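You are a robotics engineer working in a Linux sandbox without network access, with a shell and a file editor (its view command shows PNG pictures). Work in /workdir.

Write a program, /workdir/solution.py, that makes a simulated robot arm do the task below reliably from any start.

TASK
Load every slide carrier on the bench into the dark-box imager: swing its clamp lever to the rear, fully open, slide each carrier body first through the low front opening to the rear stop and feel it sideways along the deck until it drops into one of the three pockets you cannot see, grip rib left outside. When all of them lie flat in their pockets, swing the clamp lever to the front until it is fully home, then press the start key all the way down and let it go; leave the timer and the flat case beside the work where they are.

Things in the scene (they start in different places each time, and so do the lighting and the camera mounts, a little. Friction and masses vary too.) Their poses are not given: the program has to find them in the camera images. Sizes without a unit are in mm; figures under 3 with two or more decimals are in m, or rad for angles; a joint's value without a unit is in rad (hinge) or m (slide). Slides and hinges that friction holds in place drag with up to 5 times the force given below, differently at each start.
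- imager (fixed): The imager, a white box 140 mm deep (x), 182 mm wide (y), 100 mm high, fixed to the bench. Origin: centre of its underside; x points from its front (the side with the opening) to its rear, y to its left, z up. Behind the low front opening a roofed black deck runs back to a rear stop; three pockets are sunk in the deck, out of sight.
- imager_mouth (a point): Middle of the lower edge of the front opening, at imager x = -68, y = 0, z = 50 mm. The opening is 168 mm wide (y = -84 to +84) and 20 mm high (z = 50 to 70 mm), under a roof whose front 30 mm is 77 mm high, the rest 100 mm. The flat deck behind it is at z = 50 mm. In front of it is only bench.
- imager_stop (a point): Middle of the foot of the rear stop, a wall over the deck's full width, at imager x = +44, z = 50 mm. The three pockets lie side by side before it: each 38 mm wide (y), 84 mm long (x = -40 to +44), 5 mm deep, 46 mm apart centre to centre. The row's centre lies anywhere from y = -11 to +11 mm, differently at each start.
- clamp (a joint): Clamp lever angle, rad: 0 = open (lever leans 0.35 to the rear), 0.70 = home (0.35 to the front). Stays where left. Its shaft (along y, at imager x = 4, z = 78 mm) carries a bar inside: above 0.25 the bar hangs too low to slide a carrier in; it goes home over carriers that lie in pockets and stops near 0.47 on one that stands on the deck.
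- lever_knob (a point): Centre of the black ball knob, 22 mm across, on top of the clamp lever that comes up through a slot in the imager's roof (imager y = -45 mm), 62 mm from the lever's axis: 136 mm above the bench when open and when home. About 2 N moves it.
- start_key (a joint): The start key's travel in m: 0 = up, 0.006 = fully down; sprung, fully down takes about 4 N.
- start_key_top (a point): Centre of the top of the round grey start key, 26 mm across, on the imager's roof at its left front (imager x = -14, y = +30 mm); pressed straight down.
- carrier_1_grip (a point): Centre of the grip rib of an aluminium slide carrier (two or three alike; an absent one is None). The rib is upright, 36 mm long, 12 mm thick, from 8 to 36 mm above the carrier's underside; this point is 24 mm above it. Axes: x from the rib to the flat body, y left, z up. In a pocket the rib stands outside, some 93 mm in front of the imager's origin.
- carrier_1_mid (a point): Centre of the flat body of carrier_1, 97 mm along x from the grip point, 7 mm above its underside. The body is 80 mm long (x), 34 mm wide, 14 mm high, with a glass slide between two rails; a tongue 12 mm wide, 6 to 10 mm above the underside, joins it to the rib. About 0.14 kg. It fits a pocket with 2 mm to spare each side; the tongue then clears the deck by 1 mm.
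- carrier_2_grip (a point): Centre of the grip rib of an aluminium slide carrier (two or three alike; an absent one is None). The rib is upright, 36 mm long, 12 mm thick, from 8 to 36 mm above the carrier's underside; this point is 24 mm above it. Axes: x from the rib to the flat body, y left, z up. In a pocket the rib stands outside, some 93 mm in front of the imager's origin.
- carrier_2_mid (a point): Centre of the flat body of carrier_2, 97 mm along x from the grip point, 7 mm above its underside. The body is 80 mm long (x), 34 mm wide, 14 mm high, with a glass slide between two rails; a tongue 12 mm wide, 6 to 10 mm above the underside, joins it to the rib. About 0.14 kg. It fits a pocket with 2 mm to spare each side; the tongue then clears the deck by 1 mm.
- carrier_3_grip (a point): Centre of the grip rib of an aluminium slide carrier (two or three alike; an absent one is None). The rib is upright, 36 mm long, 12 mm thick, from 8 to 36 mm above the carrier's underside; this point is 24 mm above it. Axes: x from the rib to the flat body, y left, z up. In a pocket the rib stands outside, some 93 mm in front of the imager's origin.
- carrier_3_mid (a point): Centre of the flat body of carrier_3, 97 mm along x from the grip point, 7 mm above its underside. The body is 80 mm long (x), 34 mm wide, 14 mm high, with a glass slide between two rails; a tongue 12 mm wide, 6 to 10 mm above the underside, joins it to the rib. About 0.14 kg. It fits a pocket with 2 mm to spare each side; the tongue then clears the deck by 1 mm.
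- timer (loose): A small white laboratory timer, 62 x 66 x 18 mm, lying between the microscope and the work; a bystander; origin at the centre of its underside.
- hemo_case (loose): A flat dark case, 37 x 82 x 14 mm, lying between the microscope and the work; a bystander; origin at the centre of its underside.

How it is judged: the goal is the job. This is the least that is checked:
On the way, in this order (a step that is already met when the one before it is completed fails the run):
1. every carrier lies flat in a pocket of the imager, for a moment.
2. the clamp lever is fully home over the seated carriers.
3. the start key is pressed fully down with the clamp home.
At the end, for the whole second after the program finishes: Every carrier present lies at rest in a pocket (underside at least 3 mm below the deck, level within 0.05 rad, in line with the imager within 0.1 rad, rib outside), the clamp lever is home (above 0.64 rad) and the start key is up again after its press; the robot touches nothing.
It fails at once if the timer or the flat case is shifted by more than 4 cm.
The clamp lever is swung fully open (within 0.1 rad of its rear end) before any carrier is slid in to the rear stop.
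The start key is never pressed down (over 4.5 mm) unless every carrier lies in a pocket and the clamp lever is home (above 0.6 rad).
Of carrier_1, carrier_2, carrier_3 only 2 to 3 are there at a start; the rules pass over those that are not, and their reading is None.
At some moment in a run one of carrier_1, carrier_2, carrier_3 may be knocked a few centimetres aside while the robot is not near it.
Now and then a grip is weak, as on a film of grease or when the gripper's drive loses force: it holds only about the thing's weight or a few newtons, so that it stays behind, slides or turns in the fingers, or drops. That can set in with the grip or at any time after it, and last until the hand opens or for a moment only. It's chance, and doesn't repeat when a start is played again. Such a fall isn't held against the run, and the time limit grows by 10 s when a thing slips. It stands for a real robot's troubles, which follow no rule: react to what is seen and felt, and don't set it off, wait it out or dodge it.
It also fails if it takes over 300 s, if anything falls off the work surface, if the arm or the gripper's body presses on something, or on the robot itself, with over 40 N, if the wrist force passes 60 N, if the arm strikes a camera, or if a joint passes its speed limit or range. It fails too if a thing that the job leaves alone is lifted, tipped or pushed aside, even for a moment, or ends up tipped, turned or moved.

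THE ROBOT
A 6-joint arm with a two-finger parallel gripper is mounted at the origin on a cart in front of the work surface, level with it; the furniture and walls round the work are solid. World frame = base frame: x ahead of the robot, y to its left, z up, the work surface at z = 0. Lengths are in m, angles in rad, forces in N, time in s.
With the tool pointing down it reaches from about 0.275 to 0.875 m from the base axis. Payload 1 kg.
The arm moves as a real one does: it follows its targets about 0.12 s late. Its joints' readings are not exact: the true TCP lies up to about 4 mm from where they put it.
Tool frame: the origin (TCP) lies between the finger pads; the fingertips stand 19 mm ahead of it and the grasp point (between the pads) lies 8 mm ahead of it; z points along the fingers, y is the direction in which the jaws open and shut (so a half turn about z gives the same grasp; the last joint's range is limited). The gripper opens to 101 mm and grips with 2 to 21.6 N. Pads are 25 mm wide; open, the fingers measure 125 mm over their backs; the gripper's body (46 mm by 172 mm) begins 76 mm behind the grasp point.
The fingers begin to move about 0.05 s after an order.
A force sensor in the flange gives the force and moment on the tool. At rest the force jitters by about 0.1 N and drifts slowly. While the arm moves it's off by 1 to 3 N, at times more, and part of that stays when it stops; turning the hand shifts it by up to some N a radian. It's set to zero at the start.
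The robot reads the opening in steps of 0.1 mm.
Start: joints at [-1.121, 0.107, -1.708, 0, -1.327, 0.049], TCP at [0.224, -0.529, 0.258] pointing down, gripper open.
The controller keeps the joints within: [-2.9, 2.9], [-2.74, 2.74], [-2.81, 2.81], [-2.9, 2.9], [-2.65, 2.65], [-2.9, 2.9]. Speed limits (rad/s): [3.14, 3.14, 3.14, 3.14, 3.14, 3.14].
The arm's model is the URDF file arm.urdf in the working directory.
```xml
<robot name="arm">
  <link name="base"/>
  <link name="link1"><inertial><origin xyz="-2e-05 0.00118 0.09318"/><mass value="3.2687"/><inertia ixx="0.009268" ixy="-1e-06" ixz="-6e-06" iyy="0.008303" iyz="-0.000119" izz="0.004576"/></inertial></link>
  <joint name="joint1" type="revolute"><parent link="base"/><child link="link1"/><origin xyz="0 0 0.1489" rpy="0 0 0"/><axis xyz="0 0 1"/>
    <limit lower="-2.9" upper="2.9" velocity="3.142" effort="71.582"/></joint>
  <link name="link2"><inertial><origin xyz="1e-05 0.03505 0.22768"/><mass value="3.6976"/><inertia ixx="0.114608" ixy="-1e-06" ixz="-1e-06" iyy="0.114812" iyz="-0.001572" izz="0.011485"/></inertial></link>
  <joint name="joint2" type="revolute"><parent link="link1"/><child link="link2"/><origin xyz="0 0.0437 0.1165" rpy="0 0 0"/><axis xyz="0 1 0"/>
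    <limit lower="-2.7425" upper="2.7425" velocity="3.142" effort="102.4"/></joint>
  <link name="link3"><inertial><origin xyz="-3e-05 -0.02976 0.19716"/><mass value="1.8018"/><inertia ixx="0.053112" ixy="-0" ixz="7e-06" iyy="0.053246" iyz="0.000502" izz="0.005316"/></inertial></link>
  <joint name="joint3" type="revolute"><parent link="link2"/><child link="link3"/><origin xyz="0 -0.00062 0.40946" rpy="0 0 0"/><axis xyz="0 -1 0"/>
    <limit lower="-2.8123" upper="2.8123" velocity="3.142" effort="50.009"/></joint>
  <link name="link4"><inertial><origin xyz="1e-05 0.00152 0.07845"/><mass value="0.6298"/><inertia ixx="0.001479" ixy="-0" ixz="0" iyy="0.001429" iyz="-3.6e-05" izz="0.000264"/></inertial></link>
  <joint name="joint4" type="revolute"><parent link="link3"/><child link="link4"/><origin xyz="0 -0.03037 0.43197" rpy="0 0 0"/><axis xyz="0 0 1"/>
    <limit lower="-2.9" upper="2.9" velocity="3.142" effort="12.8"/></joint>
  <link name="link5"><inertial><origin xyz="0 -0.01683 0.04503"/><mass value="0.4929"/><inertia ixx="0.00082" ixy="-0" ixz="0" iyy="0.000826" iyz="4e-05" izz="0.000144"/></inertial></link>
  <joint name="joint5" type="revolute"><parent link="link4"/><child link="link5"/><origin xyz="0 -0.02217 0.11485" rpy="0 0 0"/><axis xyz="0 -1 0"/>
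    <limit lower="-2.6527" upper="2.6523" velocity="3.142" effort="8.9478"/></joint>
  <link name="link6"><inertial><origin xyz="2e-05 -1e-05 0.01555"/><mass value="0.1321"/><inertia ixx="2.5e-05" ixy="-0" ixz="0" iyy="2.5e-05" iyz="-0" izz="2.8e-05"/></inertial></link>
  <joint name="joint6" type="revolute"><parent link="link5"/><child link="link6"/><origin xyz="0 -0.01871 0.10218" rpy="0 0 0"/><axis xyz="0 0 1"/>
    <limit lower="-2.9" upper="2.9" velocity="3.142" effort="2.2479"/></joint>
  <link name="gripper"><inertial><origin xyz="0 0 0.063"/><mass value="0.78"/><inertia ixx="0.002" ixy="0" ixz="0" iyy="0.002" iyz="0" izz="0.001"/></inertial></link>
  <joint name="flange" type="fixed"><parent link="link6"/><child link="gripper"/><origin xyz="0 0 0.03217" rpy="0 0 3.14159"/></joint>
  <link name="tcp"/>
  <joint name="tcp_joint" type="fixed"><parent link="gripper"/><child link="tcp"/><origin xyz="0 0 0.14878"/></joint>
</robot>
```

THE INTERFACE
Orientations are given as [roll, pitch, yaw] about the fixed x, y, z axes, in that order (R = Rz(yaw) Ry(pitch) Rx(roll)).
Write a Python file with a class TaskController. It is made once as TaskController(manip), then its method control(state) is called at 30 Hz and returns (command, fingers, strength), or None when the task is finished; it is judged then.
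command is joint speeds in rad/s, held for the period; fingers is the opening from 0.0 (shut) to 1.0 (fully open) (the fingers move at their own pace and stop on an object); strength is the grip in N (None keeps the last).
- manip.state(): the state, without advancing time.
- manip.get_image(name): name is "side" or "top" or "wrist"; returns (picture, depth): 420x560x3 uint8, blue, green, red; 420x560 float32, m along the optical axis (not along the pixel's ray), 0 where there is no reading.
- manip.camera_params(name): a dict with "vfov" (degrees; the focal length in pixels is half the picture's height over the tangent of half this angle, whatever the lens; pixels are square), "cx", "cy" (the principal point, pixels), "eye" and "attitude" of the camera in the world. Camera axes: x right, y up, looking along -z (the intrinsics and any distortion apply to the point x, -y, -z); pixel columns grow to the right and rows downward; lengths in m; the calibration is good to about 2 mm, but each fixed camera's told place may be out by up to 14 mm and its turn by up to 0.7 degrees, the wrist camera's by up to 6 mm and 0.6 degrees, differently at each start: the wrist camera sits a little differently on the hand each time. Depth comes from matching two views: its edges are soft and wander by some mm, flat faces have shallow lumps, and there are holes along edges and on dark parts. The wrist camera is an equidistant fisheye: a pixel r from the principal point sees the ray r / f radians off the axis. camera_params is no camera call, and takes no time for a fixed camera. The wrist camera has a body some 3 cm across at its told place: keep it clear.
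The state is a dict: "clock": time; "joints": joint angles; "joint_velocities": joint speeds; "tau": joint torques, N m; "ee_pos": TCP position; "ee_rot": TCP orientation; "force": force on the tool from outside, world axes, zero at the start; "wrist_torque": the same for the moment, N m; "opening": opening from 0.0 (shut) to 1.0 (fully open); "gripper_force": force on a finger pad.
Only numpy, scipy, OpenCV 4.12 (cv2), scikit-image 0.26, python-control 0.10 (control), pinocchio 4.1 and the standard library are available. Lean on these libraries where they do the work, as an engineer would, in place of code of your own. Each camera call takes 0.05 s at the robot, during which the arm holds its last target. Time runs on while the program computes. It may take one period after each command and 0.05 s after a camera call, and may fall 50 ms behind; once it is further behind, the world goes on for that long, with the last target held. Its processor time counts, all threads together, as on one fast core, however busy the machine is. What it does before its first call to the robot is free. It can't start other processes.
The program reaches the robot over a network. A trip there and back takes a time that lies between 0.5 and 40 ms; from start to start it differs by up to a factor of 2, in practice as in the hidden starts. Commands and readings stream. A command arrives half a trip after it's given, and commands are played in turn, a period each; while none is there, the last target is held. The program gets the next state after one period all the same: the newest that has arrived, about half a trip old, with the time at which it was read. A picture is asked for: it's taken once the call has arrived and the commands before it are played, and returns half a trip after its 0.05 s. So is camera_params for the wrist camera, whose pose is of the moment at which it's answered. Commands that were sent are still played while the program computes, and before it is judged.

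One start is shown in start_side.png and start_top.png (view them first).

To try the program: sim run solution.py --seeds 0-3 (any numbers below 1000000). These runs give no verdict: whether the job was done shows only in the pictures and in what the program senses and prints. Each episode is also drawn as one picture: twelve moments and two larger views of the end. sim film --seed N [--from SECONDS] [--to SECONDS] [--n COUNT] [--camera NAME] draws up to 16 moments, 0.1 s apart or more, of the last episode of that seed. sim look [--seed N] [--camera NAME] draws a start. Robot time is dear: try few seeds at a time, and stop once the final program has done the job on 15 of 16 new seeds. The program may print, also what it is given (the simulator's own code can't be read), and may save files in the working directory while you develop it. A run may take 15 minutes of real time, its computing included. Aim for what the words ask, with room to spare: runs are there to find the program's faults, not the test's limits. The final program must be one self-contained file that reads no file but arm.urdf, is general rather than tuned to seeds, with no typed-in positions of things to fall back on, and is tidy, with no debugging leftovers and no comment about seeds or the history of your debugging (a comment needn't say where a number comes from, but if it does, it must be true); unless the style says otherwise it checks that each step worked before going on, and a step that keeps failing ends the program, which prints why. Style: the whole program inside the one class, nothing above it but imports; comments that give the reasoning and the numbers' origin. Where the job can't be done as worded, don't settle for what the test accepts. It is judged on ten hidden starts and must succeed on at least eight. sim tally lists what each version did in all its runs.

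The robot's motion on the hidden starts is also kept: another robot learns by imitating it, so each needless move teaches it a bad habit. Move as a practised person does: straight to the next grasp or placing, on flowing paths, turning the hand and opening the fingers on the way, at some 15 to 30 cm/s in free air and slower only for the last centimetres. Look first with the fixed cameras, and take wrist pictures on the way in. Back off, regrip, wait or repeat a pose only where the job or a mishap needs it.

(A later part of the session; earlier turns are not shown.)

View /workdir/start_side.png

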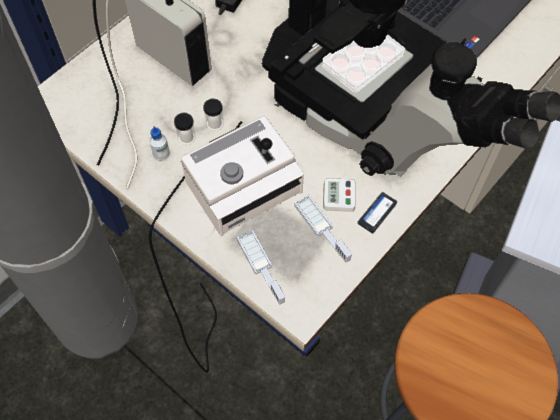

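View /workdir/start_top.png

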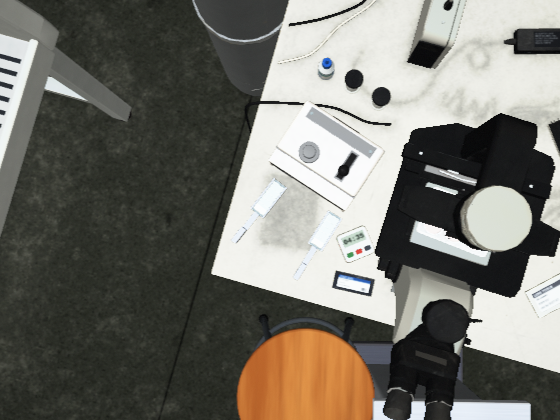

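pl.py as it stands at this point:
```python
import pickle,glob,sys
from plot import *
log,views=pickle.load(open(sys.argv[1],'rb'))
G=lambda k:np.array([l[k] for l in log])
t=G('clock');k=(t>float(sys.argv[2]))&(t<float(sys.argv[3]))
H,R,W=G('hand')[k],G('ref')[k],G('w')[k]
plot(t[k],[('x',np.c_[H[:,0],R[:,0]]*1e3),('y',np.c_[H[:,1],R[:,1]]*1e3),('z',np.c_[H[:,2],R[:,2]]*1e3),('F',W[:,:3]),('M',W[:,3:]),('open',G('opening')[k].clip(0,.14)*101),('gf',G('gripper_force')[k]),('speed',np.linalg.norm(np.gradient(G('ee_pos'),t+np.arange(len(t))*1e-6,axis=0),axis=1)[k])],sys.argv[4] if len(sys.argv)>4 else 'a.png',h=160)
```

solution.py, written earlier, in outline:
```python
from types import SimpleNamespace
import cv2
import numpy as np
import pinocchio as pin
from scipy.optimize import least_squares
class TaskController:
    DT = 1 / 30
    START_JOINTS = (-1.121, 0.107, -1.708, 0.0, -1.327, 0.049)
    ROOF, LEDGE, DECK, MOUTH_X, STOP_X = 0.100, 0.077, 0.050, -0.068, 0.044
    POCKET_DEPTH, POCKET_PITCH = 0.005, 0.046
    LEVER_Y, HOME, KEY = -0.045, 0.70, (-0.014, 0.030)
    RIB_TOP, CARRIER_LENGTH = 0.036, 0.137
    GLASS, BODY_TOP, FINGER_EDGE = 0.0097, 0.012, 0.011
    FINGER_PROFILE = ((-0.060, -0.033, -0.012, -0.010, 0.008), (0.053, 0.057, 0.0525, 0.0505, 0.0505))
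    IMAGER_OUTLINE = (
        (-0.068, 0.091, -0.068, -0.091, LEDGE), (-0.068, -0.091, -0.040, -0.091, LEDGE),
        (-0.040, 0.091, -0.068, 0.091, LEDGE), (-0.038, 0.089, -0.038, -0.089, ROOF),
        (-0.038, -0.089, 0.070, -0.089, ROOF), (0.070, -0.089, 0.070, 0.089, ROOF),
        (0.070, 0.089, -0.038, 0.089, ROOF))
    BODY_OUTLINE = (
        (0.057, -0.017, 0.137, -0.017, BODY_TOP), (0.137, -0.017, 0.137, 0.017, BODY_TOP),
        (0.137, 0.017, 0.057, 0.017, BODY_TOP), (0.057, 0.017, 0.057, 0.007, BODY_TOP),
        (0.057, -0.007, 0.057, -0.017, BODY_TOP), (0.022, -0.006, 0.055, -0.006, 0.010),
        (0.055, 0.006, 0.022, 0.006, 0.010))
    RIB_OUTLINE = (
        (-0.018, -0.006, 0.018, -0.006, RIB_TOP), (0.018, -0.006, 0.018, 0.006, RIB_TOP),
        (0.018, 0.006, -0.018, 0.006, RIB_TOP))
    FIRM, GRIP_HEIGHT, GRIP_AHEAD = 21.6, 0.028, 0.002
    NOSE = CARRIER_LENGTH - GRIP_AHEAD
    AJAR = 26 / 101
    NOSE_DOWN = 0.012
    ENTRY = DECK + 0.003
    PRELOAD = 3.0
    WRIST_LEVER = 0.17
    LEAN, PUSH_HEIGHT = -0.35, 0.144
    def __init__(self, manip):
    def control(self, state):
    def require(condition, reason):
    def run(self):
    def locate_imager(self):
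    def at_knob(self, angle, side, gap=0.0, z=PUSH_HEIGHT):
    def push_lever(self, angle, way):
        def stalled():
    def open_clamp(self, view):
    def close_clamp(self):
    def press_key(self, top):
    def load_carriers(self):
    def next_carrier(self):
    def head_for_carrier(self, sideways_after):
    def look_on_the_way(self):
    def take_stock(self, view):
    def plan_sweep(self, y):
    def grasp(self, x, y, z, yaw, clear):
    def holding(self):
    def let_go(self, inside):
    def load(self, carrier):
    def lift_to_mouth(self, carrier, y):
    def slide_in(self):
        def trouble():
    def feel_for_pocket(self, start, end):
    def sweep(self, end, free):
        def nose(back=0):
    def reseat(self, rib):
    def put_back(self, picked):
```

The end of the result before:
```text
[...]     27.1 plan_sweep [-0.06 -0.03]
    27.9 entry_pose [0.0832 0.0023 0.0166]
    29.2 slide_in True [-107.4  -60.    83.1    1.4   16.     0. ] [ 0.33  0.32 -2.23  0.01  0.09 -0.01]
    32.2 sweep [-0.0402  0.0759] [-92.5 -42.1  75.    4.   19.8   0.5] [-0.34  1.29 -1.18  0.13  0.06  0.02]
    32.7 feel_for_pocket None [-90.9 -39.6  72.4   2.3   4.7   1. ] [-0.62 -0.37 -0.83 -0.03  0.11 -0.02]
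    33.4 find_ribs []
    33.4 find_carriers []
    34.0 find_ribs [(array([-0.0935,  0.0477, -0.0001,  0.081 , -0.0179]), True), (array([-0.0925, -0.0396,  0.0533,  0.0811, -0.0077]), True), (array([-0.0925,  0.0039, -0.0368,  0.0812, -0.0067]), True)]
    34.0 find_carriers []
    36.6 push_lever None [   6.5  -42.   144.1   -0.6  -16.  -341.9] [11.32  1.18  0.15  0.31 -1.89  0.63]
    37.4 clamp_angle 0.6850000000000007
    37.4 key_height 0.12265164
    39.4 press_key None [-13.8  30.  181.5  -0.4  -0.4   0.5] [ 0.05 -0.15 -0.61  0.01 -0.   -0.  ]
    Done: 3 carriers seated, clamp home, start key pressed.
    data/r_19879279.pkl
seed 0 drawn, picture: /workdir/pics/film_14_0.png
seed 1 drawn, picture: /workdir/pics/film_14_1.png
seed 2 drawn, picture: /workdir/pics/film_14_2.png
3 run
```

```bash
cd /workdir; python3 pl.py data/r_19879279.pkl 8 27 a.png;python3 pl.py data/r_19848869.pkl 18 28 b.png; sim film --seed 2 --from 23 --to 26.5 --n 12 --camera wrist
```

View /workdir/a.png

View /workdir/b.png

View /workdir/pics/film_14_2.png

```text
picture: /workdir/pics/part_0_2.png
```

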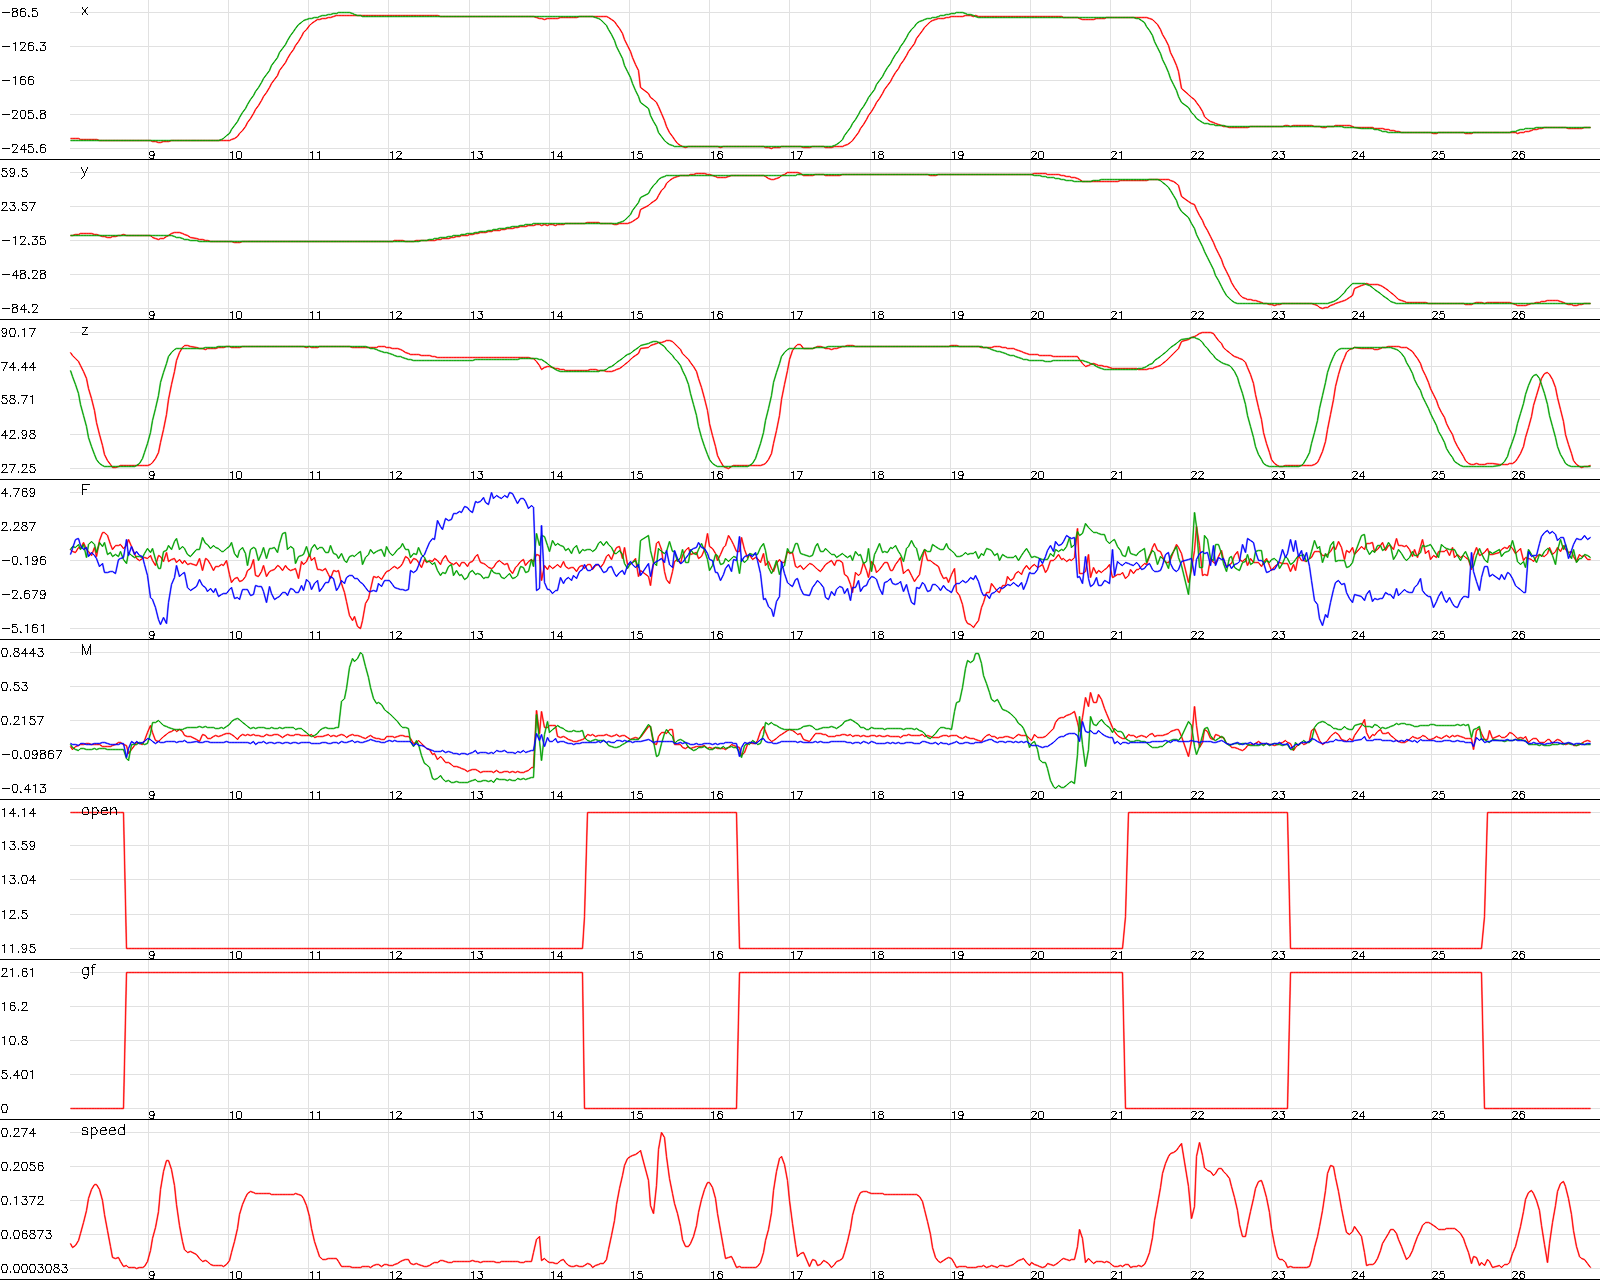

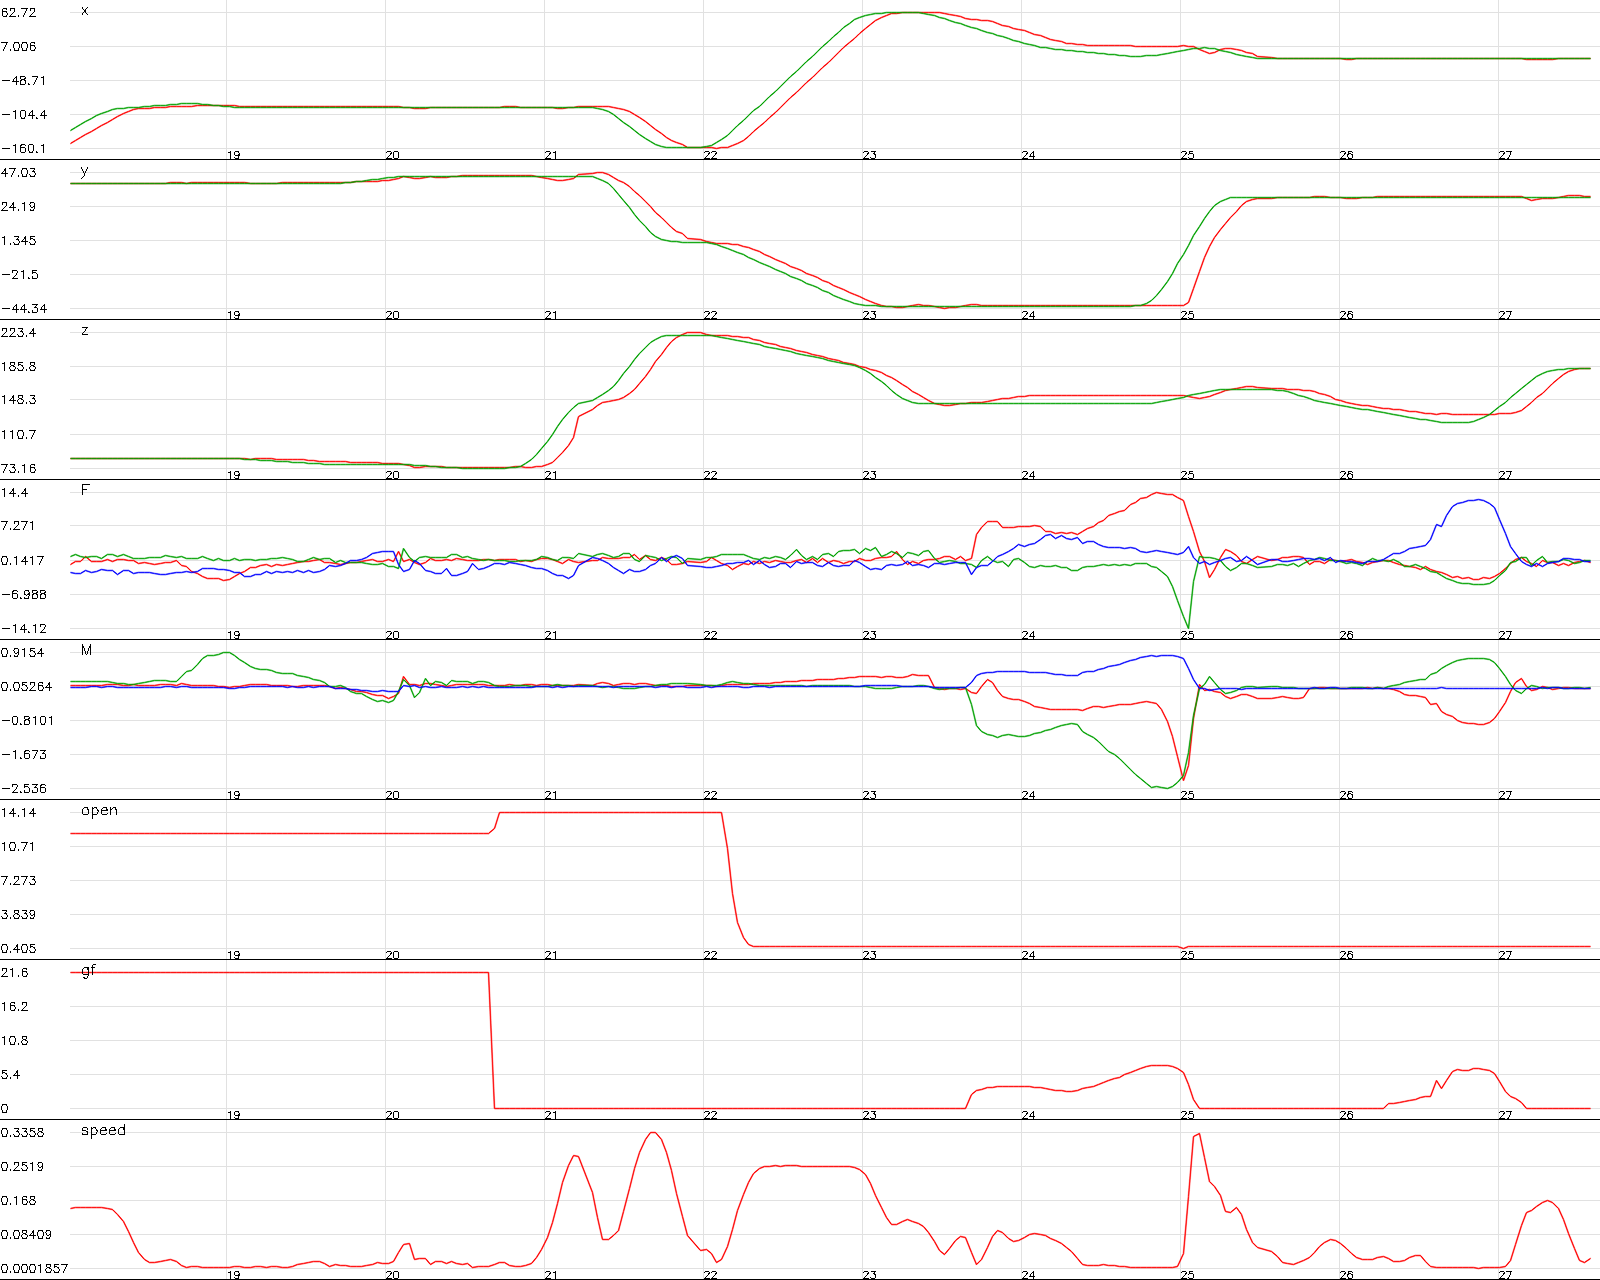

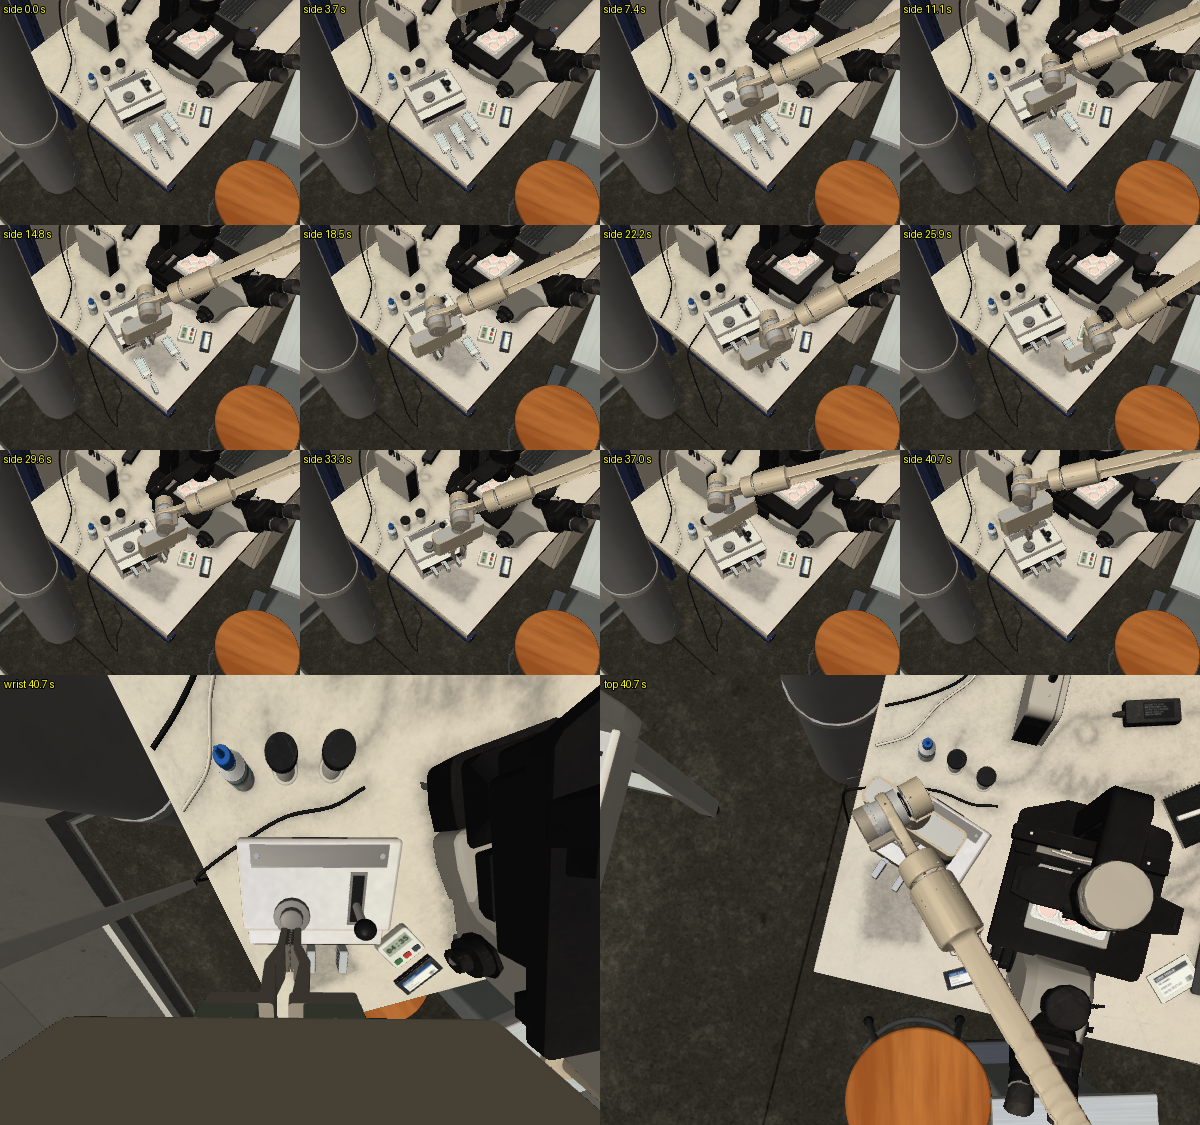

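```bash
cd /workdir; cat > off.py <<'E'
import pickle,sys,numpy as np,cv2,importlib
from types import SimpleNamespace as NS
import solution
np.set_printoptions(precision=4,suppress=True,linewidth=170)
c=solution.TaskController(None)
L=c.lens({'vfov': 65.70646984690485, 'cx': 276.72091579074566, 'cy': 204.13355181335845},True)
def load(fn):
    log,vs=pickle.load(open(fn,'rb'));c.history=[dict(opening=.118)]
    return log,[NS(lens=L,**v) for v in vs]
def ortho(v,z=.013,lo=-.005,hi=.1):
    g=c.place(v.imager,c.grid(-.33,.0,-.26,.16,.001));h=c.height_towards(v,g,z)
    A=cv2.applyColorMap(np.nan_to_num(np.clip((h-lo)/(hi-lo)*255,0,255)).astype('u1'),cv2.COLORMAP_TURBO)[::-1,::-1].copy();cv2.putText(A,'%.1f'%v.clock,(5,15),0,.5,(255,255,255));return A
E
cat > t3.py <<'E'
from off import *
log,vs=load('data/r_19879279.pkl')
ims=[]
for v in vs:
    c.imager=v.imager;print('%.2f'%v.clock,np.r_[c.local(v.imager,v.hand[:2]),v.hand[2:]],'%.4f'%v.floor,v.rotation[2]);ims.append(ortho(v))
    if abs(v.clock-24.1)<.2:
        fr=np.r_[v.hand[:2],v.hand[3]];p,sh=c.fit_outline(v,fr,c.BODY_OUTLINE,.005,lift=lambda x:.055);print(c.local(fr,p[:2]),sh)
while len(ims)%4:ims.append(ims[0]*0)
cv2.imwrite('a.png',np.vstack([np.hstack(ims[i:i+4]) for i in range(0,len(ims),4)]))
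E
python3 t3.py
```

View /workdir/a.png

```text
4.42 [-0.095  -0.0264  0.3112 -0.6383  0.0031 -0.0045] 0.0004 [-0.0017 -0.2865  0.9581]
6.61 [ 0.0042 -0.041   0.1435 -0.6294  0.0084 -0.3491] 0.0010 [ 0.3362 -0.2794  0.8994]
7.56 [-0.1614 -0.0074  0.1055 -0.6844 -0.0037 -0.1028] 0.0010 [ 0.0954 -0.2805  0.9551]
9.57 [-0.2368 -0.0082  0.0839 -0.6669  0.0115  0.004 ] 0.0010 [-0.0118 -0.2951  0.9554]
15.20 [-0.1638  0.0155  0.0813 -0.6362  0.0017  0.0008] 0.0010 [-0.0084 -0.2851  0.9585]
17.22 [-0.2442  0.057   0.0836 -0.6637  0.0119  0.0025] 0.0010 [-0.0105 -0.2955  0.9553]
21.94 [-0.1653  0.0402  0.0839 -0.6222  0.0015  0.003 ] 0.0013 [-0.0108 -0.2849  0.9585]
24.09 [-0.2204 -0.0683  0.0833 -0.6205  0.0115  0.0015] 0.0010 [-0.0091 -0.2951  0.9554]
[0.0032 0.0001] 0.832
25.81 [-0.2274 -0.078   0.0294 -0.614  -0.0017  0.0035] 0.0011 [-0.011  -0.2825  0.9592]
27.87 [-0.2219 -0.0715  0.0832 -0.6203  0.0115  0.0017] 0.0010 [-0.0091 -0.2947  0.9556]
33.35 [-0.091  -0.0406  0.1148 -0.6242  0.0021 -0.0006] 0.0009 [-0.006  -0.2849  0.9585]
34.04 [-0.1584  0.0002  0.2203 -0.6228 -0.0007  0.0053] 0.0006 [-0.0125 -0.2831  0.959 ]
37.39 [-0.0121  0.0273  0.1562 -0.6243  0.0105 -0.0137] 0.0008 [ 0.007  -0.2935  0.9559]
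```

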